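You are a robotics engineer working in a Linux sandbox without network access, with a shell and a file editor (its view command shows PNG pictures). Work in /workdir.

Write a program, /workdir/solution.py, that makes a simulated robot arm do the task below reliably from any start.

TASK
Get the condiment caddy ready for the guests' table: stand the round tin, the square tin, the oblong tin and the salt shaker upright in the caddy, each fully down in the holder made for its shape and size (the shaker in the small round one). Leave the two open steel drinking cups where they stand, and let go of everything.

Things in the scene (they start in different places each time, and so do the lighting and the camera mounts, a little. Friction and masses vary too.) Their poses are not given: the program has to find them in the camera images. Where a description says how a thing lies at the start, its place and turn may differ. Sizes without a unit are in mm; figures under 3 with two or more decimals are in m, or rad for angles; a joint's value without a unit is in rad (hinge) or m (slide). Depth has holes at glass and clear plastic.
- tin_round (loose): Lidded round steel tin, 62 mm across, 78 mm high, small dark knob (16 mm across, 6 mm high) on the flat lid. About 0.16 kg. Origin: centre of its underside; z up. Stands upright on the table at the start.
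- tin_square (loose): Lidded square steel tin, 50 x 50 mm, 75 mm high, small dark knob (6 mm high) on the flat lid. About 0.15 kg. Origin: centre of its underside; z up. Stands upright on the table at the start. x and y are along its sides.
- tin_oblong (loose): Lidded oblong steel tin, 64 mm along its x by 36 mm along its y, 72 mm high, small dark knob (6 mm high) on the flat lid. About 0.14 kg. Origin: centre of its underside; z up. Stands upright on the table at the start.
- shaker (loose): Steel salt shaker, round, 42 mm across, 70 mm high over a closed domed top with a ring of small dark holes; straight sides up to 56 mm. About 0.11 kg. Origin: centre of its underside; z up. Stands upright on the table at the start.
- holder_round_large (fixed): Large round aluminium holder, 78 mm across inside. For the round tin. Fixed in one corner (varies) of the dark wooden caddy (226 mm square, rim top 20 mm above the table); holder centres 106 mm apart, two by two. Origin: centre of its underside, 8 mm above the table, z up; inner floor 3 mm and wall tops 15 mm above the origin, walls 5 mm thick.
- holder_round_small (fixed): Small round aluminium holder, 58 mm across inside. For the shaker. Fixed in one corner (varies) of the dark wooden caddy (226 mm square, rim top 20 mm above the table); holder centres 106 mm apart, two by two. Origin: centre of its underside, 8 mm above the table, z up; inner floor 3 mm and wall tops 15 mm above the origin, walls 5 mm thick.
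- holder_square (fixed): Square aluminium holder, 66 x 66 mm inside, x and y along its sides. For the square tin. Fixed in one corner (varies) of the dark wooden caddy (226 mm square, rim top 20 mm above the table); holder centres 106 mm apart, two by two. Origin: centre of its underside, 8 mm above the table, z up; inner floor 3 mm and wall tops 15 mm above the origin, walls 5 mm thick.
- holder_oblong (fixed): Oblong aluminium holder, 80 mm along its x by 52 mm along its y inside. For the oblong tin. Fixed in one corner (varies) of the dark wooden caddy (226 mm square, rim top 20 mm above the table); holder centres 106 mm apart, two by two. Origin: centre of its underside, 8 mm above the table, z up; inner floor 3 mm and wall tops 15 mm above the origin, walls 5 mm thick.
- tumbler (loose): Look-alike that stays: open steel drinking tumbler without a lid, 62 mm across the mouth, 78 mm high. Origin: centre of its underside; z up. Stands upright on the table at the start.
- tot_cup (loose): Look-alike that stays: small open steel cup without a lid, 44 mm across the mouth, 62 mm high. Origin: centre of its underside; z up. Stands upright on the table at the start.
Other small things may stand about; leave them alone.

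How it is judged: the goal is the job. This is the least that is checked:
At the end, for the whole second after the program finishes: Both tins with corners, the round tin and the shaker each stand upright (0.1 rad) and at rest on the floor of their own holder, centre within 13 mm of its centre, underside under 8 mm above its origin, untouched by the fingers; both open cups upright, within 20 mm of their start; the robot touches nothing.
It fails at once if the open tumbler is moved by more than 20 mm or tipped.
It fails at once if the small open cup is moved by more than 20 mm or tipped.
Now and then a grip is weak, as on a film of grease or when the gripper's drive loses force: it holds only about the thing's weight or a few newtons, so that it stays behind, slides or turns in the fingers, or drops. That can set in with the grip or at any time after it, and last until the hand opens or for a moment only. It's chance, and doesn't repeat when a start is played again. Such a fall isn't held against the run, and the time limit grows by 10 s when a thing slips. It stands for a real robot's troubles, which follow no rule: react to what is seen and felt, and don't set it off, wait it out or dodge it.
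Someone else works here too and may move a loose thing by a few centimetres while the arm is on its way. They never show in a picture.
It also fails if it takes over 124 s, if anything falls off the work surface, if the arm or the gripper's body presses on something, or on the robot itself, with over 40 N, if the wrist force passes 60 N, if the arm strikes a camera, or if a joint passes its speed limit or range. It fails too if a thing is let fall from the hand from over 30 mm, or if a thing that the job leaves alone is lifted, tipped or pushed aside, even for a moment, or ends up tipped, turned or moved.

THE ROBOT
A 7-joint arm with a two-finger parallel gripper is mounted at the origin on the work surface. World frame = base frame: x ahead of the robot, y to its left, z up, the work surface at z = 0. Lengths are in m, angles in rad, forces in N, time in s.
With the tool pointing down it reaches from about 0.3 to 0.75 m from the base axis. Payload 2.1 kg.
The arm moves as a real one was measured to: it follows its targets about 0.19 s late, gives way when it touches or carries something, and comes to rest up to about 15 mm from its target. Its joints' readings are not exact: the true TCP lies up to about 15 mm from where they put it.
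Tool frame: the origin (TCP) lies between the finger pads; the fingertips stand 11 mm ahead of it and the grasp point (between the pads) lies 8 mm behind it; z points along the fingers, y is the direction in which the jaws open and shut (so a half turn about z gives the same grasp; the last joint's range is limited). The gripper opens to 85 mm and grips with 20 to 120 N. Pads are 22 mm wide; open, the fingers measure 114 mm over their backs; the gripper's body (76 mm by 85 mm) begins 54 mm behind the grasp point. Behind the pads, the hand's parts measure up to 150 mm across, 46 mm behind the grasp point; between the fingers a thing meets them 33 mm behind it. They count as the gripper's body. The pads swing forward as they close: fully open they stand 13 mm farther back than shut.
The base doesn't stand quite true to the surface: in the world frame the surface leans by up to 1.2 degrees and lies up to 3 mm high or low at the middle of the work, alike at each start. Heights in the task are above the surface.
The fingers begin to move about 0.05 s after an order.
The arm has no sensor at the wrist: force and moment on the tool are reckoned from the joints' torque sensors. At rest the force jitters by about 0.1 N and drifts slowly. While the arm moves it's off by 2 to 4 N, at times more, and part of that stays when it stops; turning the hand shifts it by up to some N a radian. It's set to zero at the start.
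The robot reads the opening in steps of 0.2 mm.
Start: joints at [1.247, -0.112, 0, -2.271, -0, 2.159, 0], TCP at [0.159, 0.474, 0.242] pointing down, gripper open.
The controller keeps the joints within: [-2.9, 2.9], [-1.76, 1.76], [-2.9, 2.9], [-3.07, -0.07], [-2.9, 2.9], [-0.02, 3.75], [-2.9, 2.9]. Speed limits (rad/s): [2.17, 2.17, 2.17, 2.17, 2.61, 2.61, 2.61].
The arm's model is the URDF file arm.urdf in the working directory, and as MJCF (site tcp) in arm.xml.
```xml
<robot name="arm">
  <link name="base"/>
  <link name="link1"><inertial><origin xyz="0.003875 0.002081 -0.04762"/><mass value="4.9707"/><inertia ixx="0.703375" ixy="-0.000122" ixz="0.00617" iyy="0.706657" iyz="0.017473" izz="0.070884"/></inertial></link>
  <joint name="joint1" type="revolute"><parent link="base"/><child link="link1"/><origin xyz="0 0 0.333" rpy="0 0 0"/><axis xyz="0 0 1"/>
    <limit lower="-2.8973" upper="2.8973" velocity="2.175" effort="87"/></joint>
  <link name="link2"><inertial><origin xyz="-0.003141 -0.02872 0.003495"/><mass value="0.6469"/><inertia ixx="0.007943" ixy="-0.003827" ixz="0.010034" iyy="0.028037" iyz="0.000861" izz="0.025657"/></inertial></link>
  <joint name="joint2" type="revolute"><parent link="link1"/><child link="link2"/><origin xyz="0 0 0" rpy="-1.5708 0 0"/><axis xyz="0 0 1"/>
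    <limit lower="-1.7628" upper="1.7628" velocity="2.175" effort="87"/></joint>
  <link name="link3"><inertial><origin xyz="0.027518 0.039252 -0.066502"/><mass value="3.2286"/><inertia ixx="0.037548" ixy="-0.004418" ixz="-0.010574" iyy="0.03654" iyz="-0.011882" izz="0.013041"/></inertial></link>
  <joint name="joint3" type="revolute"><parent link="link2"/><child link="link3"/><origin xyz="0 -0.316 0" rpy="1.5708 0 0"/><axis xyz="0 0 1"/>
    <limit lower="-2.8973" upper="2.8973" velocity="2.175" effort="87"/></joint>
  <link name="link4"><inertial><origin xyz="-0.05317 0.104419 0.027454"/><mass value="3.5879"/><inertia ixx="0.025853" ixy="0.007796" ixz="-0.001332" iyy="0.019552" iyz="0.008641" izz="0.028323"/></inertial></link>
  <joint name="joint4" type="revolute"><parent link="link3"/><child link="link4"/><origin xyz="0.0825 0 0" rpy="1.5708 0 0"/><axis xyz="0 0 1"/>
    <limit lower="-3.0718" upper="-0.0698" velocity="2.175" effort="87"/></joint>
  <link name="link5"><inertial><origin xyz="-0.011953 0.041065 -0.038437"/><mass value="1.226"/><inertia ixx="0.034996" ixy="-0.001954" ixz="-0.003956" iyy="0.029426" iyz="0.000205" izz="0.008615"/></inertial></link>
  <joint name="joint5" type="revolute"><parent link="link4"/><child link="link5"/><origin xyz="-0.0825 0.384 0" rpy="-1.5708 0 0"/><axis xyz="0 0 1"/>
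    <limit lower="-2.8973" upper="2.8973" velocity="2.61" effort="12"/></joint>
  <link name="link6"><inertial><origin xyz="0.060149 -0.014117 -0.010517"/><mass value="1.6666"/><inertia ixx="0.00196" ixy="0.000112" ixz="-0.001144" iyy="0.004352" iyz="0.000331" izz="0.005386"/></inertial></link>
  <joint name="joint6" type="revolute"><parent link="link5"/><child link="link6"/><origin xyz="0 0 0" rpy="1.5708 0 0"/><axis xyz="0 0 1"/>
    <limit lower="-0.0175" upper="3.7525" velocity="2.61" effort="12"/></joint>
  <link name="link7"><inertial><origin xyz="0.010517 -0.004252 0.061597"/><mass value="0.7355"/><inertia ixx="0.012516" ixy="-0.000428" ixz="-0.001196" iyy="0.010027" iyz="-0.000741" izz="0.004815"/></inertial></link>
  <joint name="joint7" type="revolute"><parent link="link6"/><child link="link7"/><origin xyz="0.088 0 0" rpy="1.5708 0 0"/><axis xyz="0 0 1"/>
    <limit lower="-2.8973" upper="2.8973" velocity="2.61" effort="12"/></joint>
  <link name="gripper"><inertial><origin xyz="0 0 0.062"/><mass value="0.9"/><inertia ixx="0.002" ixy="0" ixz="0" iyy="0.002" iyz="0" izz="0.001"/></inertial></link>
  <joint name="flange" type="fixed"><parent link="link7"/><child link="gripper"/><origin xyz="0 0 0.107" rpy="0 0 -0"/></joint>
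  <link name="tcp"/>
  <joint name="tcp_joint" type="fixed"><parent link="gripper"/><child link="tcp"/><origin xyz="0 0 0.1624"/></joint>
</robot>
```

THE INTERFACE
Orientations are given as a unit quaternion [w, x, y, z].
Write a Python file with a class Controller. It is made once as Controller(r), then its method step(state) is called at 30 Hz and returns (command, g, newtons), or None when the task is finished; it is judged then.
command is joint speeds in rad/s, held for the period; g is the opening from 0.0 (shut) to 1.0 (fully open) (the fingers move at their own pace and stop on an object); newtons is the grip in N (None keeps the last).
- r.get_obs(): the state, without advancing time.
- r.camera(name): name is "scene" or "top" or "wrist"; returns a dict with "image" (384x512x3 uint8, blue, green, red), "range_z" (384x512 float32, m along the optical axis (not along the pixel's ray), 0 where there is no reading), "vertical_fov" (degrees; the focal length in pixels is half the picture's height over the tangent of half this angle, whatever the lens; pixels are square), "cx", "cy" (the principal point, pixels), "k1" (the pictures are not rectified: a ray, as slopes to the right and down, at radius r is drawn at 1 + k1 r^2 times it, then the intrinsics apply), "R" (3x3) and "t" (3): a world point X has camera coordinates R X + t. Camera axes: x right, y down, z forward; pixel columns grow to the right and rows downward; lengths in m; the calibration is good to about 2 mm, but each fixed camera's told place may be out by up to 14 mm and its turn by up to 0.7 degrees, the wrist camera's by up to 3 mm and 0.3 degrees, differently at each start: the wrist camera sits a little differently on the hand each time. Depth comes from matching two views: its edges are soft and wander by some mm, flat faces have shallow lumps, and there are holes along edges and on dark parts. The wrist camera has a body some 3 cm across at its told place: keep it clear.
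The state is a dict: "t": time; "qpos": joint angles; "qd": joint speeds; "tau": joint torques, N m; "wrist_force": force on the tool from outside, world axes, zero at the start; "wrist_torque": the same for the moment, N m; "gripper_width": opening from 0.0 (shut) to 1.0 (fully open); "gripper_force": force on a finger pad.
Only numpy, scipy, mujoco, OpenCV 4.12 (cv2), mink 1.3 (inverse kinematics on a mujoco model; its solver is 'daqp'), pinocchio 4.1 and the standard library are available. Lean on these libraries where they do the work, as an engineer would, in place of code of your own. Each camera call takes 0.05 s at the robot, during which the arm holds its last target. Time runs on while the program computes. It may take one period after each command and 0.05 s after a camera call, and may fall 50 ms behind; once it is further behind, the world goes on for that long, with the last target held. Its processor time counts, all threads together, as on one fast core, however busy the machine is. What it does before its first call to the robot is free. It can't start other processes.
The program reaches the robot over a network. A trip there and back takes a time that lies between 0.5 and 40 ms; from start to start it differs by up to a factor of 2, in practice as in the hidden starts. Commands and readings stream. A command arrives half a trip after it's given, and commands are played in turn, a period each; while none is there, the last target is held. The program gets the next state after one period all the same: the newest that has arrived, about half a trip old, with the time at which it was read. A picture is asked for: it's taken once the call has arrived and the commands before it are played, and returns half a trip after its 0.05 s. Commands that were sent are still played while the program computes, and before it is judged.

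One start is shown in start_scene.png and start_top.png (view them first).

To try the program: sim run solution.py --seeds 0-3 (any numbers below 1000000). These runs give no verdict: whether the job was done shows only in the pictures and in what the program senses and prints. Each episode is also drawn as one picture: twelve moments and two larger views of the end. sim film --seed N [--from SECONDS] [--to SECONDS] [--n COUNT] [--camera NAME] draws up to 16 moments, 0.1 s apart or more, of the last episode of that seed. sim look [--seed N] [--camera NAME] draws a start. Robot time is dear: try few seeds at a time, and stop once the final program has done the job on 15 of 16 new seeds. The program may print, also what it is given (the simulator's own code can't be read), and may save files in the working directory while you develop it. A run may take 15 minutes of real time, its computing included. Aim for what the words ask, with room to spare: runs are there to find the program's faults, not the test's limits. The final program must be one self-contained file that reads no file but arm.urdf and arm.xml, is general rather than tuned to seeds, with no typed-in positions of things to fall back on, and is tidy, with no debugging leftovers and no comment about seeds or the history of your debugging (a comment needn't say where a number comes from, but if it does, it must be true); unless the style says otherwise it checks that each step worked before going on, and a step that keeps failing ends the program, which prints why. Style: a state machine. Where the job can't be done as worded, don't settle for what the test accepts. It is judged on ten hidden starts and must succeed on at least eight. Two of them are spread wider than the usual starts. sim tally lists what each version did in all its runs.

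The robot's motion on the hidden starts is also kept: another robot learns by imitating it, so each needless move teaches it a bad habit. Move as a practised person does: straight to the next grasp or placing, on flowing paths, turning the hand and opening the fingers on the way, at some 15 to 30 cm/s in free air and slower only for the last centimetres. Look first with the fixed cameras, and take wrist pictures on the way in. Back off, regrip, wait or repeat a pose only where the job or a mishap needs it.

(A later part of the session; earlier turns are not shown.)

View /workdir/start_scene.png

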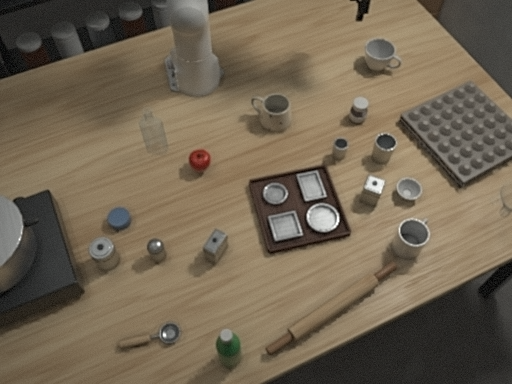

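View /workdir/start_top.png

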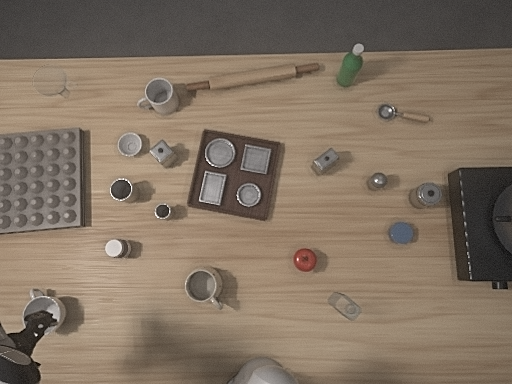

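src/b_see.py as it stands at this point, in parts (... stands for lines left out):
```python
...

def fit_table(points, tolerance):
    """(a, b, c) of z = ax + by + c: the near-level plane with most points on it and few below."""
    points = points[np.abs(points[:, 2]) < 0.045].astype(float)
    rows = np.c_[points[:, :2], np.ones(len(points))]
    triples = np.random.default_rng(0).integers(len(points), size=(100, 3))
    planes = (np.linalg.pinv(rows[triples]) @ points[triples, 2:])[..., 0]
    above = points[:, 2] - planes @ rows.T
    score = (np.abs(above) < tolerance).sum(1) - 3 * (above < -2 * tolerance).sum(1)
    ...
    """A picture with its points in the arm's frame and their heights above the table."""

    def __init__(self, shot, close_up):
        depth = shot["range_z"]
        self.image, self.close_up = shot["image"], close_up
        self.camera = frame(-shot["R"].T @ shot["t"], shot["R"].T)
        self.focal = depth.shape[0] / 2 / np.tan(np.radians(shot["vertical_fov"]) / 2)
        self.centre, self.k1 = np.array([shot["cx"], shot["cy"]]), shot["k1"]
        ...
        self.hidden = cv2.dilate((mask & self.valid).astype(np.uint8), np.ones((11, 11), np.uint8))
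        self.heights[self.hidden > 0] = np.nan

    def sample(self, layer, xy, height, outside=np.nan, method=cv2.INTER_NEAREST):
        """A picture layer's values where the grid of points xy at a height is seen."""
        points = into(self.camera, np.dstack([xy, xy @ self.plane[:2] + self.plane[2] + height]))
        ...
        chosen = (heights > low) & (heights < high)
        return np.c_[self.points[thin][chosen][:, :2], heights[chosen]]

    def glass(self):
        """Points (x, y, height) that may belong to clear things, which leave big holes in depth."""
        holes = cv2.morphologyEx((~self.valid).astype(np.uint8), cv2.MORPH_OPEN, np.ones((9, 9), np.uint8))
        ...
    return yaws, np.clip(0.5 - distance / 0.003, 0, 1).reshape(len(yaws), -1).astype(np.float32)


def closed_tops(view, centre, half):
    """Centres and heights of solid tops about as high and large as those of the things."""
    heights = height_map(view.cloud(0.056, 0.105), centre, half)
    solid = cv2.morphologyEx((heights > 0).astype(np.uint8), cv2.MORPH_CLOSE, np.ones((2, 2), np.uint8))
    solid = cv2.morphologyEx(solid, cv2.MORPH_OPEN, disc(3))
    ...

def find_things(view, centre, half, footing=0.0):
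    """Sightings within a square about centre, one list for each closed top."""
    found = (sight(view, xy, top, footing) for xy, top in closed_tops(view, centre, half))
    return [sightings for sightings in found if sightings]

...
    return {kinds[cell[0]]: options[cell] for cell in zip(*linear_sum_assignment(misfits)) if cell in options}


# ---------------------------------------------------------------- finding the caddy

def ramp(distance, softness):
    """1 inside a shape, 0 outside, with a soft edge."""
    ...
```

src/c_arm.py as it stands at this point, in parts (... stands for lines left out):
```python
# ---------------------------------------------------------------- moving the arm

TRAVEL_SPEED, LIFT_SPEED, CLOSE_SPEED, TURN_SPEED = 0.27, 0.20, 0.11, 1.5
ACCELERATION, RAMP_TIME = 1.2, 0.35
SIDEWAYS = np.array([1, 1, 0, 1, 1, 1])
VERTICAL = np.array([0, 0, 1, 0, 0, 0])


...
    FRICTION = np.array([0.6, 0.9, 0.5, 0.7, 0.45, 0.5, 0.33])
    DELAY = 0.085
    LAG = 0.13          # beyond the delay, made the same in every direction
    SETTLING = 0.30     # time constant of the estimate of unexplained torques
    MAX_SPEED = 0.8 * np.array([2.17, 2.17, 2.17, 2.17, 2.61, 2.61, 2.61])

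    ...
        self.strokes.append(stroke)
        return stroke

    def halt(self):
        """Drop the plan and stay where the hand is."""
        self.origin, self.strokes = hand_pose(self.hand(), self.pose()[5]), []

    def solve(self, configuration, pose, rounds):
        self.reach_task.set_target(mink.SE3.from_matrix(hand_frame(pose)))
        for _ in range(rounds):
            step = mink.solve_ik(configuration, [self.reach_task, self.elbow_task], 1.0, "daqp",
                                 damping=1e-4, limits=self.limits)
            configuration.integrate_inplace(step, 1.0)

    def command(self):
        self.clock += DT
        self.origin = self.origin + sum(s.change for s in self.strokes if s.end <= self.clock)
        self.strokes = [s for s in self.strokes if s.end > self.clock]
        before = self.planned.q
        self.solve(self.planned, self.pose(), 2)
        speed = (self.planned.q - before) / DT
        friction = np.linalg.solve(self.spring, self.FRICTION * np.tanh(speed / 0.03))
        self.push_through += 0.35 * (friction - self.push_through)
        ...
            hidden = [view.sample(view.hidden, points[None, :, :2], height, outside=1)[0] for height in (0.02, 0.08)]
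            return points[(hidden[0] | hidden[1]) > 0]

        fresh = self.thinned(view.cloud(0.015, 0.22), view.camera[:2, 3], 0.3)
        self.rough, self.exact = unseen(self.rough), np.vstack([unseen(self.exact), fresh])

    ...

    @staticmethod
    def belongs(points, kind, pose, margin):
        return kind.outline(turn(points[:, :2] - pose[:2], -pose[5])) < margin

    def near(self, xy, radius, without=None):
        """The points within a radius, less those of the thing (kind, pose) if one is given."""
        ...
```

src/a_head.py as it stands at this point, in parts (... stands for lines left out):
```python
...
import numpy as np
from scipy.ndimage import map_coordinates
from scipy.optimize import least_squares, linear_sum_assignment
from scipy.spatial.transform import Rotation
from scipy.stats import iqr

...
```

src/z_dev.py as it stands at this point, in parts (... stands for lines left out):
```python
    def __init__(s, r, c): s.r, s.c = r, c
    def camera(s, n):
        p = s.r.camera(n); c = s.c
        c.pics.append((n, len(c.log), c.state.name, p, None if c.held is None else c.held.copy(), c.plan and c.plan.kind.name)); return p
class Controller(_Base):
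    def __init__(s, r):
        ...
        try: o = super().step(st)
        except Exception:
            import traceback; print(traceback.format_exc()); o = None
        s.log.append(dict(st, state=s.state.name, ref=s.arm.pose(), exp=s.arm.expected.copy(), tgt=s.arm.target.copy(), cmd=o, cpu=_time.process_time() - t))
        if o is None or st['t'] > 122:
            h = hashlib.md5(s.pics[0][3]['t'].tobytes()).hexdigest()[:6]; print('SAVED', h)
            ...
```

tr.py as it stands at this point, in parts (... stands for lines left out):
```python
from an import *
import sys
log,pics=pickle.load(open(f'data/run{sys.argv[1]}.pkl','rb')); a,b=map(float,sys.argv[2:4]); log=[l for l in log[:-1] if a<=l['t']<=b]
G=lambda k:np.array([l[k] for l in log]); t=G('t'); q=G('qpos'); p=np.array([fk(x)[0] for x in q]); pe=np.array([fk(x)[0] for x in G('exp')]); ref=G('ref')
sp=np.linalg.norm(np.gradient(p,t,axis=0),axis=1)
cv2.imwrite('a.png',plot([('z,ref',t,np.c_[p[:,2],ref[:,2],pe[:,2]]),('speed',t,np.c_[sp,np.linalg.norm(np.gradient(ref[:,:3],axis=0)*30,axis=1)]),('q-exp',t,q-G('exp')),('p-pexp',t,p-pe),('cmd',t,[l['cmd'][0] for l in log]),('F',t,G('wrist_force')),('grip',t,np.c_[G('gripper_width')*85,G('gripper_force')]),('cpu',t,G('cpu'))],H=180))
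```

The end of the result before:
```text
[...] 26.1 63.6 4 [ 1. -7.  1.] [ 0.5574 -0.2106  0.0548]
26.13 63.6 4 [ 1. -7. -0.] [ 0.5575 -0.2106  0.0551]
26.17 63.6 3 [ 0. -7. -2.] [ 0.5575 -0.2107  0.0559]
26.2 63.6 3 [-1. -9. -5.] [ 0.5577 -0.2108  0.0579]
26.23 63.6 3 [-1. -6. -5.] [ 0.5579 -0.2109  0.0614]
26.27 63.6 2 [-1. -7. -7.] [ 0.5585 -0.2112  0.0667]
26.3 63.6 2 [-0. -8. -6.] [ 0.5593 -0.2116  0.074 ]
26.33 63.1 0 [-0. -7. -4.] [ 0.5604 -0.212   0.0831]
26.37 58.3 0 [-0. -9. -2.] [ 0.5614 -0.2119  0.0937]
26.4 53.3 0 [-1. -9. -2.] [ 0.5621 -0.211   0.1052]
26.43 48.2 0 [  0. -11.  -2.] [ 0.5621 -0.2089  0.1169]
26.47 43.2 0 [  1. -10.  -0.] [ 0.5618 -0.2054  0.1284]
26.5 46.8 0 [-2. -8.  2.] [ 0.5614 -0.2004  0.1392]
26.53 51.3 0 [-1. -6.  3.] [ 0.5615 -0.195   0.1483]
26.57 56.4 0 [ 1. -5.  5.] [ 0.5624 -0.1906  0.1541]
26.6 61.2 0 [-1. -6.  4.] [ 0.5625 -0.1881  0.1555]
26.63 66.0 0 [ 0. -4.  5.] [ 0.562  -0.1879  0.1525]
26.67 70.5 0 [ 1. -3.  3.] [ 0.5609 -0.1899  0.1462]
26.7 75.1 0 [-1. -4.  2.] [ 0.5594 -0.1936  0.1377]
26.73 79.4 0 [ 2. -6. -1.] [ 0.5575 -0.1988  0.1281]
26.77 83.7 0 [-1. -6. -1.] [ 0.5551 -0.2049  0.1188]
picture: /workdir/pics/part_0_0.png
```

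View /workdir/pics/part_0_0.png

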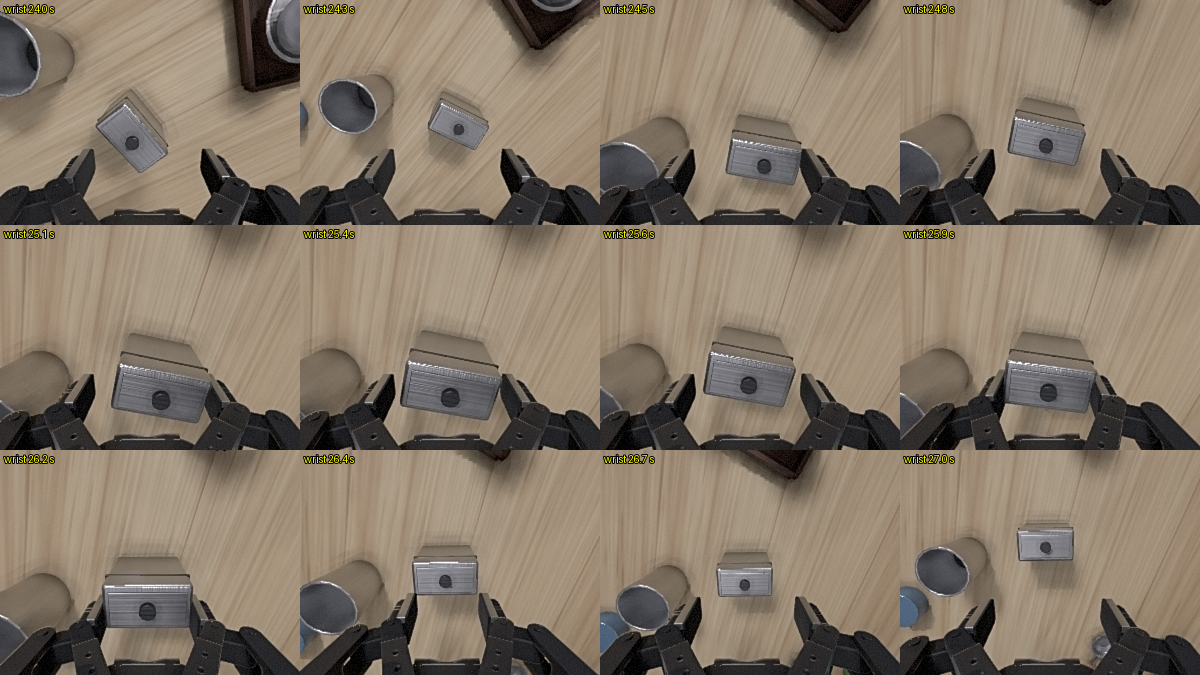

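```bash
cd /workdir; python - <<'E'
s=open('src/b_see.py').read()
s=s.replace('''    points = points[np.abs(points[:, 2]) < 0.045].astype(float)
''','''    points = points[np.abs(points[:, 2]) < 0.045].astype(float)
    if len(points) < 20:
        return np.zeros(3)
''')
s=s.replace('''        depth = shot["range_z"]
        self.image, self.close_up = shot["image"], close_up
''','''        depth = shot["range_z"]
        self.image, self.depth, self.close_up = shot["image"], depth, close_up
''')
a=s.index('    def sample(self'); b=s.index('    def glass(self')
s=s[:a]+'''    def pixels(self, points):
        local = into(self.camera, points)
        slopes = local[..., :2] / np.maximum(local[..., 2:], 1e-3)
        spread = np.minimum(slopes[..., :1] ** 2 + slopes[..., 1:] ** 2, 2.0)
        return (slopes * (1 + self.k1 * spread) * self.focal + self.centre).astype(np.float32)

    def sample(self, layer, xy, height, outside=np.nan, method=cv2.INTER_NEAREST):
        """A picture layer's values where the grid of points xy at a height is seen."""
        points = np.dstack([xy, xy @ self.plane[:2] + self.plane[2] + height])
        return cv2.remap(layer, self.pixels(points), None, method, borderValue=outside)

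    def seen_past(self, points):
        """How far beyond each point the camera sees (negative if it's covered; NaN if unknown)."""
        depth = np.where(np.isnan(self.heights), np.nan, self.depth)
        seen = cv2.remap(depth, self.pixels(points)[None], None, cv2.INTER_NEAREST, borderValue=np.nan)
        return seen[0] - into(self.camera, points)[:, 2]

    @functools.cached_property
    def solid(self):
        """Pixels that lie on a surface and not on the smear behind an edge."""
        nearest = cv2.erode(np.where(self.valid, self.depth, np.float32(9)), np.ones((5, 5), np.uint8))
        return self.valid & (self.depth - nearest < 0.008)

    def cloud(self, low, high, solid=False):
        """Points (x, y, height) within a band of heights."""
        thin = np.s_[::2, ::2] if self.close_up else np.s_[:, :]
        heights = self.heights[thin]
        chosen = (heights > low) & (heights < high) & (self.solid[thin] if solid else True)
        return np.c_[self.points[thin][chosen][:, :2], heights[chosen]]

'''+s[b:]
s=s.replace("def closed_tops(view, centre, half):","def closed_tops(view, centre, half, footing):").replace("view.cloud(0.056, 0.105)","view.cloud(footing + 0.056, footing + 0.1)").replace("closed_tops(view, centre, half))","closed_tops(view, centre, half, footing))")
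s=s.replace('''# ---------------------------------------------------------------- finding the caddy
''','''# ---------------------------------------------------------------- things in any attitude

def fit_thing(kind, points, start, free=range(6)):
    """The frame near start at which the thing's surface meets the points, and the share it meets.

    Only the listed ones of the three shifts and three turns (about its middle) are changed.
    """
    points = points[::max(1, len(points) // 400)].astype(float)
    middle = start[:3, 3] + start[:3, 2] * kind.height / 2

    def moved(values):
        change = np.zeros(6)
        change[list(free)] = values
        rotation = cv2.Rodrigues(change[3:] / 0.03)[0]
        return frame(middle + change[:3] - rotation @ middle, rotation) @ start

    fit = least_squares(lambda values: kind.surface(into(moved(values), points)), np.zeros(len(free)),
                        loss="soft_l1", f_scale=0.001, x_scale=0.01, max_nfev=15, ftol=1e-3)
    return moved(fit.x), np.mean(np.abs(fit.fun) < 0.0025)


def fit_load(kind, points, guess):
    """A held thing's frame among the points between the fingers, or None. It can only slide and swing."""
    if len(points) < 100:
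        return None
    best, best_share = None, 0.5
    for swing, slide in itertools.product((0, 0.5, -0.5), (0, 0.012, 0.024)):
        start = frame(slide * UP, Rotation.from_rotvec([0, swing, 0]).as_matrix()) @ guess
        load, share = fit_thing(kind, points, start, free=(0, 2, 4))
        if share > best_share:
            best, best_share = load, share
        if best_share > 0.85:
            break
    return best


def resting_frames(kind, points):
    """Rough frames of a thing whose upper side these points may be: standing, or lying on a side."""
    top = np.percentile(points[:, 2], 80)
    (x, y), _, degrees = cv2.minAreaRect(points[:, :2].astype(np.float32))
    for yaw in np.radians(degrees) + np.arange(4) * np.pi / 2:
        if top > kind.height - 0.01:
            yield thing_frame(np.r_[x, y, top - kind.height, 0, 0, yaw])
        for roll, thickness in {kind.width: (0, kind.width), kind.length: (np.pi / 2, kind.length)}.values():
            rotation = Rotation.from_euler("zxz", [roll, np.pi / 2, yaw]).as_matrix()
            yield frame(np.r_[x, y, top - thickness / 2] - rotation[:, 2] * kind.height / 2, rotation)


def knob_end_up(view, kind, matrix):
    """A tin's frame, turned end over end if the knob shows at the other end."""
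    knob = np.c_[square_grid(0.004, 0.002).reshape(-1, 2), np.full(25, kind.height + 0.004)]
    ends = (matrix, matrix @ frame(kind.height * UP, FLIP[:3, :3]))
    past = [view.seen_past(knob @ end[:3, :3].T + end[:3, 3]) for end in ends]
    return ends[int(np.argmax([np.sum((p < 0.001) & (p > -0.010)) - np.sum(p > 0.003) for p in past]))]


def find_fallen(view, kind):
    """The frame of a thing that may stand, lean or lie anywhere in a wrist picture, or None."""
    inside = np.mgrid[-0.032:0.033:0.004, -0.032:0.033:0.004, 0:0.08:0.004].reshape(3, -1).T
    depth_inside = -kind.surface(inside)
    inside = inside[(depth_inside > 0.002) & (depth_inside < 0.0065)]
    raised = (view.heights > 0.027) & (view.heights < 0.13) & view.solid
    raised = cv2.morphologyEx(raised.astype(np.uint8), cv2.MORPH_OPEN, np.ones((3, 3), np.uint8))
    count, labels = cv2.connectedComponents(raised, connectivity=4)
    best, best_score = None, 0.7
    for label in range(1, count):
        blob = labels == label
        area = np.sum(view.depth[blob] ** 2) / view.focal ** 2
        if not 0.0007 < area < 0.012 or abs(np.median(warmth(view.image[blob] + 3.0))) > 0.25:
            continue
        points = view.points[blob]
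        for start in resting_frames(kind, points):
            matrix, share = fit_thing(kind, points, start)
            body = inside @ matrix[:3, :3].T + matrix[:3, 3]
            past = view.seen_past(body)
            sunk = body[:, 2] < body[:, :2] @ view.plane[:2] + view.plane[2] - 0.002
            score = share - 3 * np.mean((past > 0.002) | sunk) - np.mean(np.isnan(past)) ** 2
            DBG.append((label, round(score, 2), round(share, 2), matrix[:3, 3], matrix[:3, 2]))
            if score > best_score:
                best, best_score = matrix, score
    return knob_end_up(view, kind, best) if best is not None and kind.knob else best

DBG = []


def newcomers(before, after):
    """Places where something low has appeared between two pictures of a fixed camera, largest first."""
    risen = (after.heights - before.heights > 0.02) & (after.heights < 0.11)
    risen = cv2.morphologyEx(risen.astype(np.uint8), cv2.MORPH_OPEN, disc(3))
    count, labels, stats, _ = cv2.connectedComponentsWithStats(risen)
    order = sorted(range(1, count), key=lambda label: -stats[label, cv2.CC_STAT_AREA])
    return [np.median(after.points[labels == label][:, :2], axis=0) for label in order]


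# ---------------------------------------------------------------- finding the caddy
''')
open('src/b_see.py','w').write(s)

s=open('src/c_arm.py').read()
s=s.replace("SETTLING = 0.30","SETTLING = 0.25").replace("CLOSE_SPEED, TURN_SPEED = 0.27, 0.20, 0.11, 1.5","CLOSE_SPEED, TURN_SPEED = 0.27, 0.20, 0.13, 1.5")
s=s.replace("VERTICAL = np.array([0, 0, 1, 0, 0, 0])","VERTICAL = 1 - SIDEWAYS")
s=s.replace('''    def halt(self):
        """Drop the plan and stay where the hand is."""
        self.origin, self.strokes = hand_pose(self.hand(), self.pose()[5]), []
''','''    def halt(self):
        """Drop the rest of the plan."""
        self.origin, self.strokes = self.pose(), []

    def can_follow(self, poses):
        """Whether the joints can go through these poses from the present one, at an easy pace."""
        trial = mink.Configuration(self.model, self.planned.q)
        for start, end in itertools.pairwise([self.goal, *poses]):
            steps = int(np.ceil(Stroke.paced(end - start, 0, LIFT_SPEED).duration / 0.15))
            for pose in np.linspace(start, end, steps + 1)[1:]:
                before = trial.q
                self.solve(trial, pose, 3)
                if (np.abs(self.reach_task.compute_error(trial)) > [0.002] * 3 + [0.02] * 3).any():
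                    return False
                if (np.abs(trial.q - before) > 0.15 * 0.7 * self.MAX_SPEED).any():
                    return False
        return True
''')
s=s.replace("self.thinned(view.cloud(0.015, 0.22), view.camera","self.thinned(view.cloud(0.015, 0.22, solid=True), view.camera")
s=s.replace('''        return kind.outline(turn(points[:, :2] - pose[:2], -pose[5])) < margin
''','''        """Which points lie on a thing, or over its footprint if it stands."""
        local = into(thing_frame(pose), points)
        return (kind.outline(local) < margin) & (np.abs(local[:, 2] - kind.height / 2) < kind.height / 2 + 0.025)
''')
s+='''def slant_clearance(points, pose, opening):
    """The least gap between a hand in any attitude and the points or the table, which is at z = 0."""
    hand, boxes = hand_frame(pose), hand_boxes(opening)
    x, y, z = into(hand, points).T
    gaps = [np.max([np.abs(x - centre) - half_x, np.abs(y) - half_y, z - front], axis=0).min(initial=0.05)
            for centre, half_x, half_y, front in boxes]
    rise = hand[2, :3]
    lowest = hand[2, 3] + boxes[:, 0] * rise[0] + boxes[:, 3] * rise[2] - boxes[:, 1:3] @ np.abs(rise[:2])
    return min(*gaps, 2 * lowest.min())


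'''
open('src/c_arm.py','w').write(s)
E
cat > src/d_job.py <<'E'
# ---------------------------------------------------------------- the job

GRIP_FORCE = 60.0
LOOK_HEIGHT = 0.155     # of the TCP, for the first wrist picture of a thing
TURNING_HEIGHT = 0.20   # of the TCP, for slanting the hand and for searching
HEADROOM = 0.022        # over whatever the hand or its load passes
WRIST_RANGE = 2.5       # of the last joint
MAX_MISHAPS = 6         # for each thing


class State(enum.Enum):
    SURVEY = enum.auto()    # find everything with the top camera
    CHOOSE = enum.auto()    # pick the next thing and how to grasp it
    REACH = enum.auto()     # travel to it, and find it with the wrist camera
    GRASP = enum.auto()     # come down around it and close the fingers
    CARRY = enum.auto()     # bring it over its holder
    LOWER = enum.auto()     # set it down in the holder
    RELEASE = enum.auto()   # let go, and check that it's seated
    INSPECT = enum.auto()   # withdraw and check the whole caddy
    SEARCH = enum.auto()    # after a mishap: find the thing again
    PICK_UP = enum.auto()   # after a mishap: grasp a thing that leans or lies
    STAND_UP = enum.auto()  # after a mishap: stand it on the table, to grasp it anew from above
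    DONE = enum.auto()


class GiveUp(Exception):
    """The job can't be finished."""


class LostGrip(Exception):
    """The thing is no longer between the fingers."""


@dataclass
class Plan:
    """How to grasp a thing."""
    kind: Kind
    yaw: float          # of the hand
    depth: float        # of the TCP below the thing's top
    span: float         # of the thing between the pads
    opening: float
    clearance: float
    cost: float


def crowding(gap):
    """The cost of a small gap, in the same measure as a turn of the hand in rad."""
    return (np.maximum(0.018 - gap, 0) / 0.007) ** 2


def wrist_strain(xy, yaw):
    """The cost of a yaw that brings the last joint near the end of its range."""
    angle = np.abs(np.arctan2(xy[1], xy[0]) - yaw)
    return 0.1 * angle ** 2 + 100 * (angle > WRIST_RANGE)


def lean(pose):
    return np.linalg.norm(pose[3:5])


def backed_off(pose, distance):
    """A hand pose drawn back along the fingers."""
    return np.r_[pose[:3] - distance * hand_frame(pose)[:3, 2], pose[3:]]


class Controller:
    """Each state is a generator that yields once per control period and returns the next state."""

    def __init__(self, robot):
        self.robot, self.arm = robot, Arm()
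        self.opening, self.sensed = JAW_RANGE, None
        self.push = 0.0                 # smoothed upward force on the tool
        self.mount = None               # the wrist camera in the tool frame
        self.camera_error = np.zeros(3)
        self.first_view = self.caddy = self.obstacles = self.table_z = None
        self.drift = np.zeros(2)        # from the top camera's places to the arm's
        self.poses = {}                 # of the things that still have to be placed
        self.footing = dict.fromkeys(KINDS, 0.0)    # heights of their undersides
        self.seen_close, self.placed = set(), set()
        self.kind = self.plan = None    # the thing in work, and its grasp
        self.held = None                # its frame in the tool frame, while it's held
        self.mishaps = Counter()
        self.machine = self.run()

    def step(self, state):
        self.sensed = state
        self.push += 0.5 * (state["wrist_force"][2] - self.push)
        self.arm.sense(state)
        if next(self.machine, State.DONE) is State.DONE:
            return None
        return self.arm.command(), self.opening / JAW_RANGE, GRIP_FORCE

    def run(self):
        state = State.SURVEY
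        try:
            while state is not State.DONE:
                self.state = state
                try:
                    state = yield from getattr(self, state.name.lower())()
                except LostGrip:
                    self.arm.halt()
                    self.poses[self.kind] = thing_pose(self.arm.hand() @ self.held)
                    self.held, self.opening, self.arm.touching = None, self.plan.opening, False
                    state = self.mishap("it slipped from the fingers", State.SEARCH)
            print("All four things stand in their holders.")
        except GiveUp as reason:
            print(f"Giving up in state {state.name}: {reason}.")

    def mishap(self, problem, next_state):
        subject = self.kind.name if self.kind else "survey"
        print(f"{self.sensed['t']:.1f} s, {subject}: {problem}")
        self.mishaps[subject] += 1
        if self.mishaps[subject] > MAX_MISHAPS:
            raise GiveUp(f"too many mishaps with the {subject}")
        return next_state

    def note(self, *args):
        pass

    # ------------------------------------------------------------ sensing

    @property
    def gap(self):
        return self.sensed["gripper_width"] * JAW_RANGE

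    def calibrate_wrist(self):
        """Note how the camera sits on the resting hand. The open fingers show its sideways error."""
        view, hand = View(self.robot.camera("wrist"), close_up=True), self.arm.hand()
        x, y, z = into(hand, view.points[view.valid]).T
        pads = y[(z > -0.03) & (z < -0.008) & (np.abs(x) < 0.007) & (np.abs(y) < 0.052)]
        self.mount = np.linalg.inv(hand) @ view.camera
        if min(np.sum(pads > 0), np.sum(pads < 0)) > 50:
            error = (np.median(pads[pads > 0]) + np.median(pads[pads < 0])) / 2
            self.camera_error = error * self.mount[1, :3]
            self.mount[1, 3] -= error
        self.table_z = on_table(view.plane, hand[:2, 3], 0, 0)[2]

    def look(self):
        """A wrist picture with the hand and its load left out. Measures how the load sits."""
        shot = self.robot.camera("wrist")
        view = View({**shot, "t": shot["t"] + self.camera_error}, close_up=True)
        hand = view.camera @ np.linalg.inv(self.mount)
        local = cv2.transform(view.points, np.linalg.inv(hand)[:3])
        x, y, z = cv2.split(local)
        own = (z < 0.016) & (np.abs(x) < 0.045) & (np.abs(y) < 0.09)
        if self.held is not None:
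            between = view.solid & (np.abs(y) < self.plan.span / 2 - 0.005) & (np.abs(x) < 0.07)
            load = fit_load(self.kind, local[between & (z > -0.038) & (z < 0.07)], self.held)
            if load is None:
                raise LostGrip
            self.note('load', (load - self.held)[:3, 3], load[:3, 2], load[:3, 3])
            self.held = load
            x, y, z = cv2.split(cv2.transform(local, np.linalg.inv(load)[:3]))
            own |= ((np.abs(x) < self.kind.length / 2 + 0.008) & (np.abs(y) < self.kind.width / 2 + 0.008)
                    & (z > -0.008) & (z < self.kind.height + 0.012))
        view.hide(own)
        self.table_z = on_table(view.plane, hand[:2, 3], 0, 0)[2]
        return view

    def anchor(self, offset):
        """Shift all that only the top camera has seen by the error found close up."""
        self.drift += offset
        self.obstacles.shift_rough(offset)
        self.caddy.pose[:2] += offset
        for kind in set(self.poses) - self.seen_close:
            self.poses[kind][:2] += offset

    def locate(self):
        """Update the standing thing's pose from a wrist picture. Returns whether it was seen."""
        kind, view = self.kind, self.look()
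        expected = self.poses[kind]
        found = assign(find_things(view, expected[:2], 0.11, self.footing[kind]), [kind], limit=2.8)
        self.note('locate', [(s.kind.name, s.pose[[0, 1, 2, 5]] - expected[[0, 1, 2, 5]], s.misfit, np.array(s.dbg)) for s in found.values()], (view.camera @ np.linalg.inv(self.mount))[:3, 3] - expected[:3])
        if not found:
            return False
        if self.caddy.rough and kind not in self.seen_close:
            self.anchor(found[kind].pose[:2] - expected[:2])
        self.poses[kind] = found[kind].pose
        self.seen_close.add(kind)
        self.obstacles.update(view)
        return True

    def locate_caddy(self, view):
        """Update the caddy's pose from a wrist picture. Returns whether it was seen."""
        pose = self.caddy.measure(view, 0.06 if self.caddy.rough else 0.02)
        self.note('caddy', None if pose is None else pose - self.caddy.pose, getattr(self.caddy, 'dbg', [])[:3])
        if pose is None:
            return False
        if self.caddy.rough:
            self.anchor(pose[:2] - self.caddy.pose[:2])
        self.caddy.pose, self.caddy.rough = pose, False
        return True

    def seated(self, kind, pose):
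        """Whether a thing at this pose stands on the floor of its holder."""
        seat = self.caddy.seat(kind)
        offset = pose - seat
        self.note('seated', kind.name, offset[:5], wrap(offset[5], kind.period) * (not kind.round))
        return np.linalg.norm(offset[:2]) < 0.012 and abs(offset[2]) < 0.005 and lean(offset) < 0.08

    def above_table(self, pose):
        """The pose with its z turned into a height."""
        return pose - self.table_z * VERTICAL

    # ------------------------------------------------------------ planning

    def seat_yaws(self, kind, twist, near):
        """Yaws of the hand that suit the holder, when the thing's yaw is the hand's plus twist."""
        step = np.radians(15) if kind.round else kind.period
        first = near if kind.round else near + wrap(self.caddy.seat(kind)[5] - twist - near, step)
        return first + step * np.arange(-round(np.pi / step), round(np.pi / step) + 1)

    def placing_costs(self, kind, yaws, span):
        seat = self.caddy.seat(kind)
        points = self.obstacles.near(seat[:2], 0.13)
        gaps = clearance(points, seat[:2], HOLDER_FLOOR + kind.height - 0.028, yaws, span + 0.016)
        return 0.5 * crowding(gaps) + wrist_strain(seat, yaws)

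    def plan_grasp(self, kind, turn_cost):
        """The grasp with the best mix of room for the fingers and little turning, here and at the holder."""
        pose, now = self.poses[kind], self.arm.goal[5]
        step = np.radians(15) if kind.round else np.pi / 2
        first = now if kind.round else now + wrap(pose[5] - now, step)
        yaws = first + step * np.arange(-round(np.pi / step), round(np.pi / step) + 1)
        spans = np.where(np.abs(np.sin(yaws - pose[5])) > 0.7, kind.length, kind.width)
        points = self.obstacles.near(pose[:2], 0.13, without=(kind, self.above_table(pose)))
        full_depth = 0.028 if kind.knob else 0.032
        plans = []
        for span in set(spans):
            own, lengthwise = yaws[spans == span], span > kind.width
            ends = self.seat_yaws(kind, lengthwise * np.pi / 2, now)
            costs = (turn_cost * np.abs(own - now) + wrist_strain(pose, own) + lengthwise
                     + (self.placing_costs(kind, ends, span) + 0.7 * np.abs(ends - own[:, None])).min(1))
            for play, raised, penalty in ((0.011, 0, 0), (0.007, 0, 1.0), (0.007, 0.008, 2.0), (0.0045, 0.008, 3.5)):
                if plans and penalty + costs.min() > min(plan.cost for plan in plans):
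                    break
                opening, depth = min(span + 2 * play, JAW_RANGE), full_depth - raised
                gaps = clearance(points, pose[:2], self.footing[kind] + kind.height - depth, own, opening)
                total = costs + crowding(gaps) + penalty
                best = np.argmin(total)
                plans.append(Plan(kind, own[best], depth, span, opening, gaps[best], total[best]))
        return min(plans, key=lambda plan: plan.cost)

    def grasp_pose(self):
        pose = self.poses[self.kind]
        point = thing_frame(pose) @ [0, 0, self.kind.height - self.plan.depth, 1]
        return np.r_[point[:3], pose[3:5], self.plan.yaw]

    def load_yaw(self, hand_yaw):
        return thing_pose(hand_frame(np.r_[np.zeros(5), hand_yaw]) @ self.held)[5]

    def placing_pose(self, yaw):
        """The hand's pose, near this yaw, that puts the load in the middle of its holder."""
        seat, load_yaw = self.caddy.seat(self.kind), self.load_yaw(yaw)
        seat[5] = load_yaw if self.kind.round else load_yaw + wrap(seat[5] - load_yaw, self.kind.period)
        return hand_pose(thing_frame(seat) @ np.linalg.inv(self.held), yaw)

    def slanted_route(self, pose):
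        """Waypoints by which the hand slants high up and then comes to the pose along its fingers."""
        near = backed_off(pose, 0.06)
        return [np.r_[near[:2], self.table_z + TURNING_HEIGHT, near[3:]], near, pose]

    def best_slanted(self, options, without=None):
        """Of (hand pose, opening, cost, ...) options, the cheapest with room that the arm can reach."""
        ranked = []
        for option in options:
            pose, opening, cost = option[:3]
            points = self.obstacles.near(pose[:2], 0.3, without)
            gap = min(slant_clearance(points, self.above_table(backed_off(pose, back)), opening)
                      for back in (0, 0.03, 0.06))
            if gap > 0.002:
                ranked.append((cost + crowding(gap) + 0.5 * abs(pose[5] - self.arm.goal[5]), option))
        ranked.sort(key=lambda entry: entry[0])
        self.note('slanted options', len(ranked), [round(r[0], 1) for r in ranked[:8]])
        return next((option for _, option in ranked[:40] if self.arm.can_follow(self.slanted_route(option[0]))), None)

    def slanted_grasps(self, kind, matrix):
        """Options (pose, opening, cost, span) for a thing that leans or lies, with the jaws across its axis."""
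        lying = matrix[2, 2] < 0.8
        level = np.arctan2(-matrix[2, 1], -matrix[2, 0])    # the roll at which the jaws are level
        if kind.round:
            rolls = level + (np.array([0, np.pi]) if lying else np.arange(12) * np.pi / 6)
        else:
            rolls = np.arange(4) * np.pi / 2
        slants = np.radians([25, 35, 45, 55, 65, -25, -35, -45, -55, -65] if lying else [0])
        for roll, slant, play in itertools.product(rolls, slants, (0.011, 0.006)):
            span = kind.length if abs(np.sin(roll)) > 0.7 else kind.width
            thickness = kind.length + kind.width - span
            rotation = Rotation.from_euler("ZY", [roll, slant]).as_matrix() @ FLIP[:3, :3]
            depth = 0.028 if kind.knob else 0.032
            corner = depth * np.cos(slant) + thickness / 2 * abs(np.sin(slant))
            hand = matrix @ frame((kind.height - depth) * UP, rotation)
            if hand[2, 2] > -0.4 or lying and abs(hand[2, 1]) > 0.5:
                continue
            pose = hand_pose(hand, self.arm.goal[5])
            table = self.table_z + 0.019 - pose[2]
            pose = backed_off(pose, max(corner - 0.033, table / -hand[2, 2], 0))
            cost = lying * 4 * (abs(slant) - np.pi / 4) ** 2 + (play < 0.01)
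            for full_turn in (0, -2 * np.pi, 2 * np.pi):
                if abs(np.arctan2(pose[1], pose[0]) - pose[5] - full_turn) < WRIST_RANGE + 0.3:
                    yield pose + [0, 0, 0, 0, 0, full_turn], min(span + 2 * play, JAW_RANGE), cost, span

    def standing_places(self):
        """Options (pose, opening, cost) for standing the load on a free spot of the table nearby."""
        here = self.arm.goal
        spots = square_grid(0.24, 0.04).reshape(-1, 2) + here[:2]
        spots = spots[np.abs(np.linalg.norm(spots, axis=1) - 0.52) < 0.13]
        room, _ = KDTree(self.obstacles.near(here[:2], 0.6)[:, :2]).query(spots)
        costs = 5 * np.linalg.norm(spots - here[:2], axis=1) + 40 * np.maximum(0.09 - room, 0)
        for spot in np.argsort(costs)[:8]:
            for yaw in np.arange(12) * np.pi / 6 if room[spot] > 0.055 else ():
                standing = thing_frame(np.r_[spots[spot], self.table_z, 0, 0, yaw])
                pose = hand_pose(standing @ np.linalg.inv(self.held), here[5])
                yield pose, self.plan.opening, costs[spot]

    def swept_boxes(self):
        if self.held is None:
            return hand_boxes(max(self.opening, self.gap))
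        along = self.kind.length + self.kind.width - self.plan.span
        load = [self.held[0, 3], along / 2, self.plan.span / 2, self.held[2, 3]]
        return np.vstack([hand_boxes(self.plan.span), load])

    def lowest_safe_z(self, poses, margins):
        middle = (poses[0, :2] + poses[-1, :2]) / 2
        points = self.obstacles.near(middle, np.linalg.norm(poses[0, :2] - middle) + 0.14)
        track = poses[::max(1, len(poses) // 6), :2]
        points = points[KDTree(track).query(points[:, :2])[0] < 0.15]
        return self.table_z + HEADROOM + height_needed(points, poses, self.swept_boxes(), margins)

    def travel(self, goal, lowest):
        """Rise and move over to the goal, in an arc that clears what is on the way."""
        arm, start = self.arm, self.arm.goal
        across = Stroke.paced((goal - start) * SIDEWAYS, 0.0, TRAVEL_SPEED)
        times = np.linspace(0, across.duration, 24)
        moved = across.at(times)
        swept = np.linalg.norm(moved[:, :2], axis=1) + 0.05 * np.linalg.norm(moved[:, 3:], axis=1)
        needed = self.lowest_safe_z(start + moved, np.minimum(0.006 + 0.4 * swept, 0.035))
        rise = arm.stroke_to(max(needed.max(), self.table_z + lowest), VERTICAL, LIFT_SPEED)
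        needed[swept < 0.003] = -1
        waits = np.arange(0, rise.duration + DT, DT)
        clear = (arm.pose(arm.clock + waits[:, None] + times)[..., 2] >= needed - 0.010).all(1)
        across.start = arm.clock + waits[np.argmax(clear)]
        arm.strokes.append(across)

    def come_down(self, z, speed):
        """Go down to z, starting as early as the sideways motion that's left allows."""
        arm = self.arm
        times = np.linspace(arm.clock, max(arm.end, arm.clock + DT), 10)
        poses = arm.pose(times)
        left = arm.goal - poses
        left = np.linalg.norm(left[:, :2], axis=1) + 0.05 * np.abs(left[:, 5])
        needed = self.lowest_safe_z(poses, np.minimum(0.004 + 0.4 * left, 0.03)) - 0.005
        needed = np.where(left < 0.002, -1, np.minimum(needed, poses[:, 2] - 0.002))
        stroke = Stroke.paced((z - arm.goal) * VERTICAL, arm.clock, speed)
        waits = np.arange(0, times[-1] - arm.clock + DT, DT)
        clear = (poses[:, 2] + stroke.at(times - waits[:, None])[..., 2] >= needed).all(1)
        stroke.start += waits[np.argmax(clear)] if clear.any() else waits[-1]
        arm.strokes.append(stroke)
        return stroke

    def flow_through(self, waypoints, speeds):
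        """Strokes from one waypoint to the next, each beginning as the one before slows down."""
        for pose, speed in zip(waypoints, speeds):
            self.arm.stroke_to(pose, 1, speed, start=max(self.arm.clock, self.arm.end - 0.2))

    def off_course(self, goal):
        change = goal - self.arm.goal
        return np.linalg.norm(change[:2]) + 0.03 * np.linalg.norm(change[3:])

    # ------------------------------------------------------------ waiting and acting

    def until(self, condition, timeout=np.inf):
        """Let the arm move until the condition holds, keeping an eye on the load."""
        end = self.arm.clock + timeout
        while not condition() and self.arm.clock < end:
            yield
            if self.held is not None and self.gap < self.plan.span - 0.008:
                raise LostGrip

    def until_arrived(self, early=0.0):
        end = self.arm.end + Arm.DELAY + Arm.LAG - early
        yield from self.until(lambda: self.arm.clock >= end)

    def until_in_view(self, xy):
        """Wait for the hand to near a place, with the fingers not hiding it from the camera."""
        def in_view():
            ahead = into(self.arm.hand(), np.r_[xy, self.table_z + 0.07])
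            left = self.arm.remaining
            return (np.linalg.norm(ahead[:2]) < 0.10 and ahead[0] < 0.045
                    and abs(left[5]) < 0.4 and abs(left[2]) < 0.01)
        yield from self.until(in_view, timeout=self.arm.end - self.arm.clock + 0.2)

    def until_open(self):
        yield from self.until(lambda: self.gap > self.opening - 0.004, timeout=0.8)

    def descend_gently(self, until_z=-np.inf):
        """Follow the plan down to its end or to until_z. Returns False, stopping, if the hand meets something."""
        rest, end = self.push, self.arm.end + Arm.DELAY + Arm.LAG - 0.1
        yield from self.until(lambda: self.arm.clock >= end or self.arm.hand()[2, 3] < until_z or self.push > rest + 9)
        if self.push > rest + 9:
            self.arm.halt()
            return False
        return True

    def close_fingers(self):
        """Close on the thing and note how it sits. Returns whether the fingers stopped at its width."""
        self.note('close', self.arm.hand()[:3, 3] - self.arm.goal[:3])
        self.opening, gaps = 0.0, deque([1.0], maxlen=3)

        def stopped():
            gaps.append(self.gap)
            return self.gap < self.plan.opening - 0.003 and max(gaps) - min(gaps) < 0.0005

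        yield from self.until(stopped, timeout=1.5)
        self.note('shut', self.gap, self.sensed['gripper_force'], hand_pose(self.arm.hand(), self.arm.goal[5]) - self.arm.goal)
        if abs(self.gap - self.plan.span) > 0.005:
            self.opening = self.plan.opening
            yield from self.until_open()
            return False
        # The pads centre the thing and square it up; only its swing and slide between them remain.
        thing = np.linalg.inv(self.arm.hand()) @ thing_frame(self.poses[self.kind])
        axis = thing[:3, 2] * [1, 0, 1] / np.hypot(thing[0, 2], thing[2, 2])
        side = np.array([0.0, 1.0, 0.0])
        x_axis = side if self.plan.span > self.kind.width else np.cross(side, axis)
        self.held = frame(thing[:3, 3] * [1, 0, 1], np.c_[x_axis, np.cross(axis, x_axis), axis])
        self.obstacles.remove(self.kind, self.above_table(self.poses[self.kind]))
        return True

    def touch_down(self, z):
        """Finish a descent that ends a little below z. Returns how far above z the hand stopped."""
        if (yield from self.descend_gently(until_z=z + 0.016)):
            self.note('entering', self.arm.hand()[:3, 3] - self.arm.goal[:3])
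            self.arm.touching = True
            yield from self.descend_gently()
            yield from self.until(lambda: np.abs(self.sensed["qd"]).max() < 0.03, timeout=0.25)
            self.arm.touching = False
        self.note('down', self.arm.hand()[:3, 3] - self.arm.goal[:3], self.arm.hand()[2, 3] - z, self.push)
        return self.arm.hand()[2, 3] - z

    def look_from_above(self, xy, height):
        """Bring the wrist camera over a place, and take a picture."""
        self.arm.stroke_to(self.arm.goal, 1, LIFT_SPEED)
        yaw = np.arctan2(xy[1], xy[0])
        yaw += np.clip(self.arm.goal[5] - yaw, -WRIST_RANGE, WRIST_RANGE)
        xy = xy + turn(np.array([0.03, 0]), yaw)
        xy *= np.clip(np.linalg.norm(xy), 0.3, 0.72) / np.linalg.norm(xy)
        self.travel(np.r_[xy, 0, 0, 0, yaw], height)
        yield from self.until_arrived(early=0.1)
        return self.look()

    # ------------------------------------------------------------ states of the job

    def survey(self):
        view = View(self.robot.camera("top"), close_up=False)
        if self.caddy is None:
            self.calibrate_wrist()
            self.first_view, self.caddy = view, find_caddy(view)
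            self.obstacles = Obstacles(view, self.arm.goal[:2])
        missing = [kind for kind in KINDS if kind not in self.placed and kind not in self.poses]
        for kind, sighting in assign(find_things(view, np.zeros(2), 0.8), missing, limit=8.0).items():
            self.poses[kind] = sighting.pose + np.r_[self.drift, 0, 0, 0, 0]
        if self.caddy is None or not self.poses:
            yield
            self.kind = None
            return self.mishap("the top camera doesn't show the caddy and what's left to place", State.SURVEY)
        return State.CHOOSE

    def choose(self):
        if not self.poses:
            return State.INSPECT if len(self.placed) == len(KINDS) else State.SURVEY
        plans = [self.plan_grasp(kind, turn_cost=0.7) for kind in self.poses]
        here = self.arm.goal[:2]
        self.plan = min(plans, key=lambda plan: plan.cost + 8 * np.linalg.norm(self.poses[plan.kind][:2] - here))
        self.kind = self.plan.kind
        self.note('choose', [(g.kind.name, np.array([g.yaw, g.opening, g.clearance, g.cost])) for g in plans], self.kind.name)
        yield
        return State.REACH

    def reach(self):
        self.travel(self.grasp_pose(), LOOK_HEIGHT + self.footing[self.kind])
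        yield from self.until(lambda: self.arm.hand()[2, 3] > self.table_z + 0.12, timeout=2.0)
        self.opening = self.plan.opening
        yield from self.until_in_view(self.poses[self.kind][:2])
        if self.locate():
            return State.GRASP
        yield from self.until_arrived()
        if self.locate():
            return State.GRASP
        return self.mishap("it isn't where it was seen before", State.SEARCH)

    def grasp(self):
        kind, arm = self.kind, self.arm
        self.plan = self.plan_grasp(kind, turn_cost=2.5)
        self.note('aim', np.array([self.plan.yaw - self.arm.goal[5], self.plan.opening, self.plan.depth, self.plan.clearance]))
        if self.plan.clearance < -0.002:
            return self.mishap("there's no room for the fingers", State.CHOOSE)
        self.opening = self.plan.opening
        arm.stroke_to(self.grasp_pose(), SIDEWAYS, LIFT_SPEED)
        self.come_down(self.grasp_pose()[2], CLOSE_SPEED)
        last_look = self.poses[kind][2] + kind.height + 0.032
        yield from self.until(lambda: arm.pose()[2] < last_look)
        before = self.poses[kind][5]
        if not self.locate():
            arm.halt()
            return self.mishap("it's gone from under the hand", State.REACH)
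        self.plan.yaw += wrap(self.poses[kind][5] - before, kind.period)
        if self.off_course(self.grasp_pose()) > 0.008:
            arm.halt()
            yield
            return self.mishap("it has moved", State.GRASP)
        arm.stroke_to(self.grasp_pose(), 1, CLOSE_SPEED)
        if not (yield from self.descend_gently()):
            return self.mishap("the fingers met something on the way down", State.REACH)
        if not (yield from self.close_fingers()):
            return self.mishap("the fingers didn't close on its sides", State.SEARCH)
        return State.CARRY

    def carry(self):
        now = self.arm.goal[5]
        yaws = self.seat_yaws(self.kind, self.load_yaw(now) - now, now)
        yaw = yaws[np.argmin(self.placing_costs(self.kind, yaws, self.plan.span) + 0.7 * np.abs(yaws - now))]
        self.travel(self.placing_pose(yaw), self.held[2, 3] + HOLDER_TOP + 0.06)
        yield from self.until_in_view(self.arm.goal[:2])
        view = self.look()
        if not self.locate_caddy(view):
            yield from self.until_arrived()
            view = self.look()
            if not self.locate_caddy(view):
                yield
                return self.mishap("the wrist camera doesn't show the caddy", State.CARRY)
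        self.obstacles.update(view)
        return State.LOWER

    def lower(self):
        arm = self.arm
        goal = self.placing_pose(arm.goal[5])
        if lean(goal) > 0.35:
            return self.mishap("it has swung round in the fingers", State.STAND_UP)
        arm.stroke_to(goal, SIDEWAYS, LIFT_SPEED)
        over_walls = self.come_down(goal[2] + 0.022, CLOSE_SPEED)
        yield from self.until(lambda: arm.pose()[2] < goal[2] + 0.034)
        self.locate_caddy(self.look())
        aimed, goal = goal, self.placing_pose(arm.goal[5])
        if self.off_course(goal) > 0.008 or goal[2] > aimed[2] + 0.006:
            arm.halt()
            arm.stroke_to(goal + 0.04 * VERTICAL, VERTICAL, LIFT_SPEED)
            yield from self.until_arrived()
            return self.mishap("it isn't in line with the holder", State.LOWER)
        arm.stroke_to(goal, SIDEWAYS, CLOSE_SPEED)
        arm.stroke_to(goal[2] - 0.004, VERTICAL, 0.07, start=max(arm.clock, over_walls.end - 0.25))
        short = yield from self.touch_down(goal[2])
        if short > 0.006:
            return self.mishap(f"it stopped {1000 * short:.0f} mm above the holder's floor", State.CARRY)
        return State.RELEASE

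    def release(self):
        kind, left_at = self.kind, self.arm.hand() @ self.held
        self.opening, self.held = min(self.plan.span + 0.018, JAW_RANGE), None
        yield from self.until(lambda: self.gap > self.plan.span + 0.010, timeout=0.8)
        view = self.look()
        points = view.points[::3, ::3][view.solid[::3, ::3]]
        local = into(left_at, points)
        own = (kind.outline(local) < 0.003) & (local[:, 2] > 0.02) & (local[:, 2] < kind.height + 0.008)
        matrix, share = fit_thing(kind, points[own], left_at) if own.sum() > 100 else (left_at, 0.0)
        self.poses[kind] = thing_pose(matrix)
        self.obstacles.add(kind, self.poses[kind], HOLDER_FLOOR + kind.height + KNOB_HEIGHT * kind.knob)
        self.note('share', share)
        if share < 0.6 or not self.seated(kind, self.poses[kind]):
            return self.mishap("it isn't seated in its holder", State.SEARCH)
        self.placed.add(kind)
        del self.poses[kind]
        return State.CHOOSE

    def inspect(self):
        view = yield from self.look_from_above(self.caddy.pose[:2], TURNING_HEIGHT + 0.02)
        self.locate_caddy(view)
        found = assign(find_things(view, self.caddy.pose[:2], 0.12, HOLDER_FLOOR), KINDS, limit=4.0)
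        for kind in KINDS:
            if kind not in found or not self.seated(kind, found[kind].pose):
                self.kind, self.poses[kind] = kind, self.caddy.seat(kind)
                self.placed.remove(kind)
                return self.mishap("it doesn't look seated from above", State.SEARCH)
        return State.DONE

    # ------------------------------------------------------------ states after a mishap

    def search(self):
        kind = self.kind
        matrix = None
        for height in (LOOK_HEIGHT + 0.015, 0.30):
            view = yield from self.look_from_above(self.poses[kind][:2], height)
            self.opening = JAW_RANGE
            if (matrix := find_fallen(view, kind)) is not None:
                break
        else:
            matrix, view = yield from self.search_widely()
        self.obstacles.update(view)
        self.seen_close.add(kind)
        pose = self.poses[kind] = thing_pose(matrix)
        self.note('found', pose, matrix[:3, 2])
        if np.linalg.norm(pose[:2] - self.caddy.pose[:2]) < 0.15:
            self.locate_caddy(view)
        if self.seated(kind, pose):
            self.placed.add(kind)
            del self.poses[kind]
            return State.CHOOSE
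        upright = on_table(view.plane, pose[:2], 0.0, pose[5])
        if lean(pose - upright) > 0.08:
            return State.PICK_UP
        self.footing[kind] = pose[2] - upright[2] if pose[2] > upright[2] + 0.004 else 0.0
        self.plan = self.plan_grasp(kind, turn_cost=0.7)
        return State.REACH

    def search_widely(self):
        """Move out of the top camera's way, and look closely wherever it shows something new."""
        side = 1 if self.arm.goal[1] > 0 else -1
        yield from self.look_from_above(np.array([0.15, 0.42 * side]), 0.30)
        view = View(self.robot.camera("top"), close_up=False)
        places = [xy + self.drift for xy in newcomers(self.first_view, view)]
        places += [s.pose[:2] + self.drift for top in find_things(view, np.zeros(2), 0.8)
                   for s in top if s.kind is self.kind and s.misfit < 5]
        seats = [self.caddy.seat(kind)[:2] for kind in self.placed]
        for xy in places:
            if np.linalg.norm(xy) < 0.78 and all(np.linalg.norm(xy - seat) > 0.03 for seat in seats):
                view = yield from self.look_from_above(xy, TURNING_HEIGHT)
                if (matrix := find_fallen(view, self.kind)) is not None:
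                    return matrix, view
        raise GiveUp(f"the {self.kind.name} is nowhere within reach")

    def pick_up(self):
        kind, arm = self.kind, self.arm
        matrix = thing_frame(self.poses[kind])
        option = self.best_slanted(self.slanted_grasps(kind, matrix), (kind, self.above_table(self.poses[kind])))
        if option is None:
            yield
            return self.mishap("the hand can't get at it as it lies", State.SEARCH)
        pose, self.opening, _, span = option
        self.note('slanted grasp', pose, self.opening)
        self.plan = Plan(kind, pose[5], 0.0, span, self.opening, 0.0, 0.0)
        high, near, _ = self.slanted_route(pose)
        self.flow_through([high, near], [LIFT_SPEED, CLOSE_SPEED])
        yield from self.until_arrived()
        # Slanting the hand changes the error of the joints' readings, so look again.
        view = self.look()
        points = view.points[::2, ::2][view.solid[::2, ::2] & (view.heights[::2, ::2] > 0.012)]
        points = points[kind.surface(into(matrix, points)) < 0.012]
        seen, share = fit_thing(kind, points, matrix) if len(points) > 200 else (matrix, 0.0)
        shift = (seen - matrix)[:3] @ [0, 0, kind.height / 2, 1]
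        self.note('refit', share, shift, seen[:3, 2] - matrix[:3, 2])
        if share < 0.6 or np.linalg.norm(shift) > 0.02:
            self.flow_through([high], [LIFT_SPEED])
            yield from self.until_arrived(early=0.3)
            return self.mishap("it has moved", State.SEARCH)
        self.poses[kind][:3] += shift
        pose[:3] += shift
        self.flow_through([backed_off(pose, 0.055), pose], [CLOSE_SPEED, 0.08])
        gripped = (yield from self.descend_gently()) and (yield from self.close_fingers())
        self.flow_through([high if lean(pose) < 0.5 else np.r_[pose[:2], high[2:]]] if gripped else [near, high],
                          [LIFT_SPEED] * 2)
        yield from self.until_arrived(early=0.4)
        if not gripped:
            return self.mishap("the fingers didn't close on its sides", State.SEARCH)
        return State.CARRY if self.held[2, 2] < -0.95 else State.STAND_UP

    def stand_up(self):
        arm = self.arm
        arm.stroke_to(self.table_z + TURNING_HEIGHT, VERTICAL, LIFT_SPEED)
        option = self.best_slanted(self.standing_places())
        if option is None:
            raise GiveUp(f"there's no place to stand the {self.kind.name} up")
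        standing = thing_pose(hand_frame(option[0]) @ self.held)
        self.note('stand at', option[0], standing)
        high, _, pose = self.slanted_route(option[0])
        self.flow_through([high, pose + 0.04 * VERTICAL], [LIFT_SPEED, CLOSE_SPEED])
        yield from self.until_arrived()
        standing = on_table(self.look().plane, standing[:2], 0.0, standing[5])
        pose = hand_pose(thing_frame(standing) @ np.linalg.inv(self.held), pose[5])
        self.flow_through([pose - 0.006 * VERTICAL], [0.06])
        short = yield from self.touch_down(pose[2])
        if short > 0.015:
            return self.mishap("it met something while being stood up", State.STAND_UP)
        self.poses[self.kind], self.opening, self.held = standing, self.plan.opening, None
        yield from self.until_open()
        self.flow_through(self.slanted_route(pose)[1::-1], [CLOSE_SPEED, LIFT_SPEED])
        yield from self.until_arrived(early=0.5)
        return State.SEARCH
E
sed -i 's/^from scipy.spatial.transform/from scipy.spatial import KDTree\n&/' src/a_head.py
sed -i '/self.arm.stroke_to(self.arm.goal, 1, LIFT_SPEED)/d' src/d_job.py
sed -i 's/c.plan and c.plan.kind.name/c.kind and c.kind.name/; s/exp=s.arm.expected.copy(), /drag=s.arm.drag.copy(), /' src/z_dev.py
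sed -i "s/pe=np.array(\[fk(x)\[0\] for x in G('exp')\]); ref=G('ref')/ref=G('ref'); pe=np.array([np.interp(t-.2,t,ref[:,j]) for j in range(3)]).T/; s/('q-exp',t,q-G('exp'))/('drag',t,G('drag'))/" tr.py
bash go.sh 0-1; cat out.txt; python tr.py 0 0 16
```

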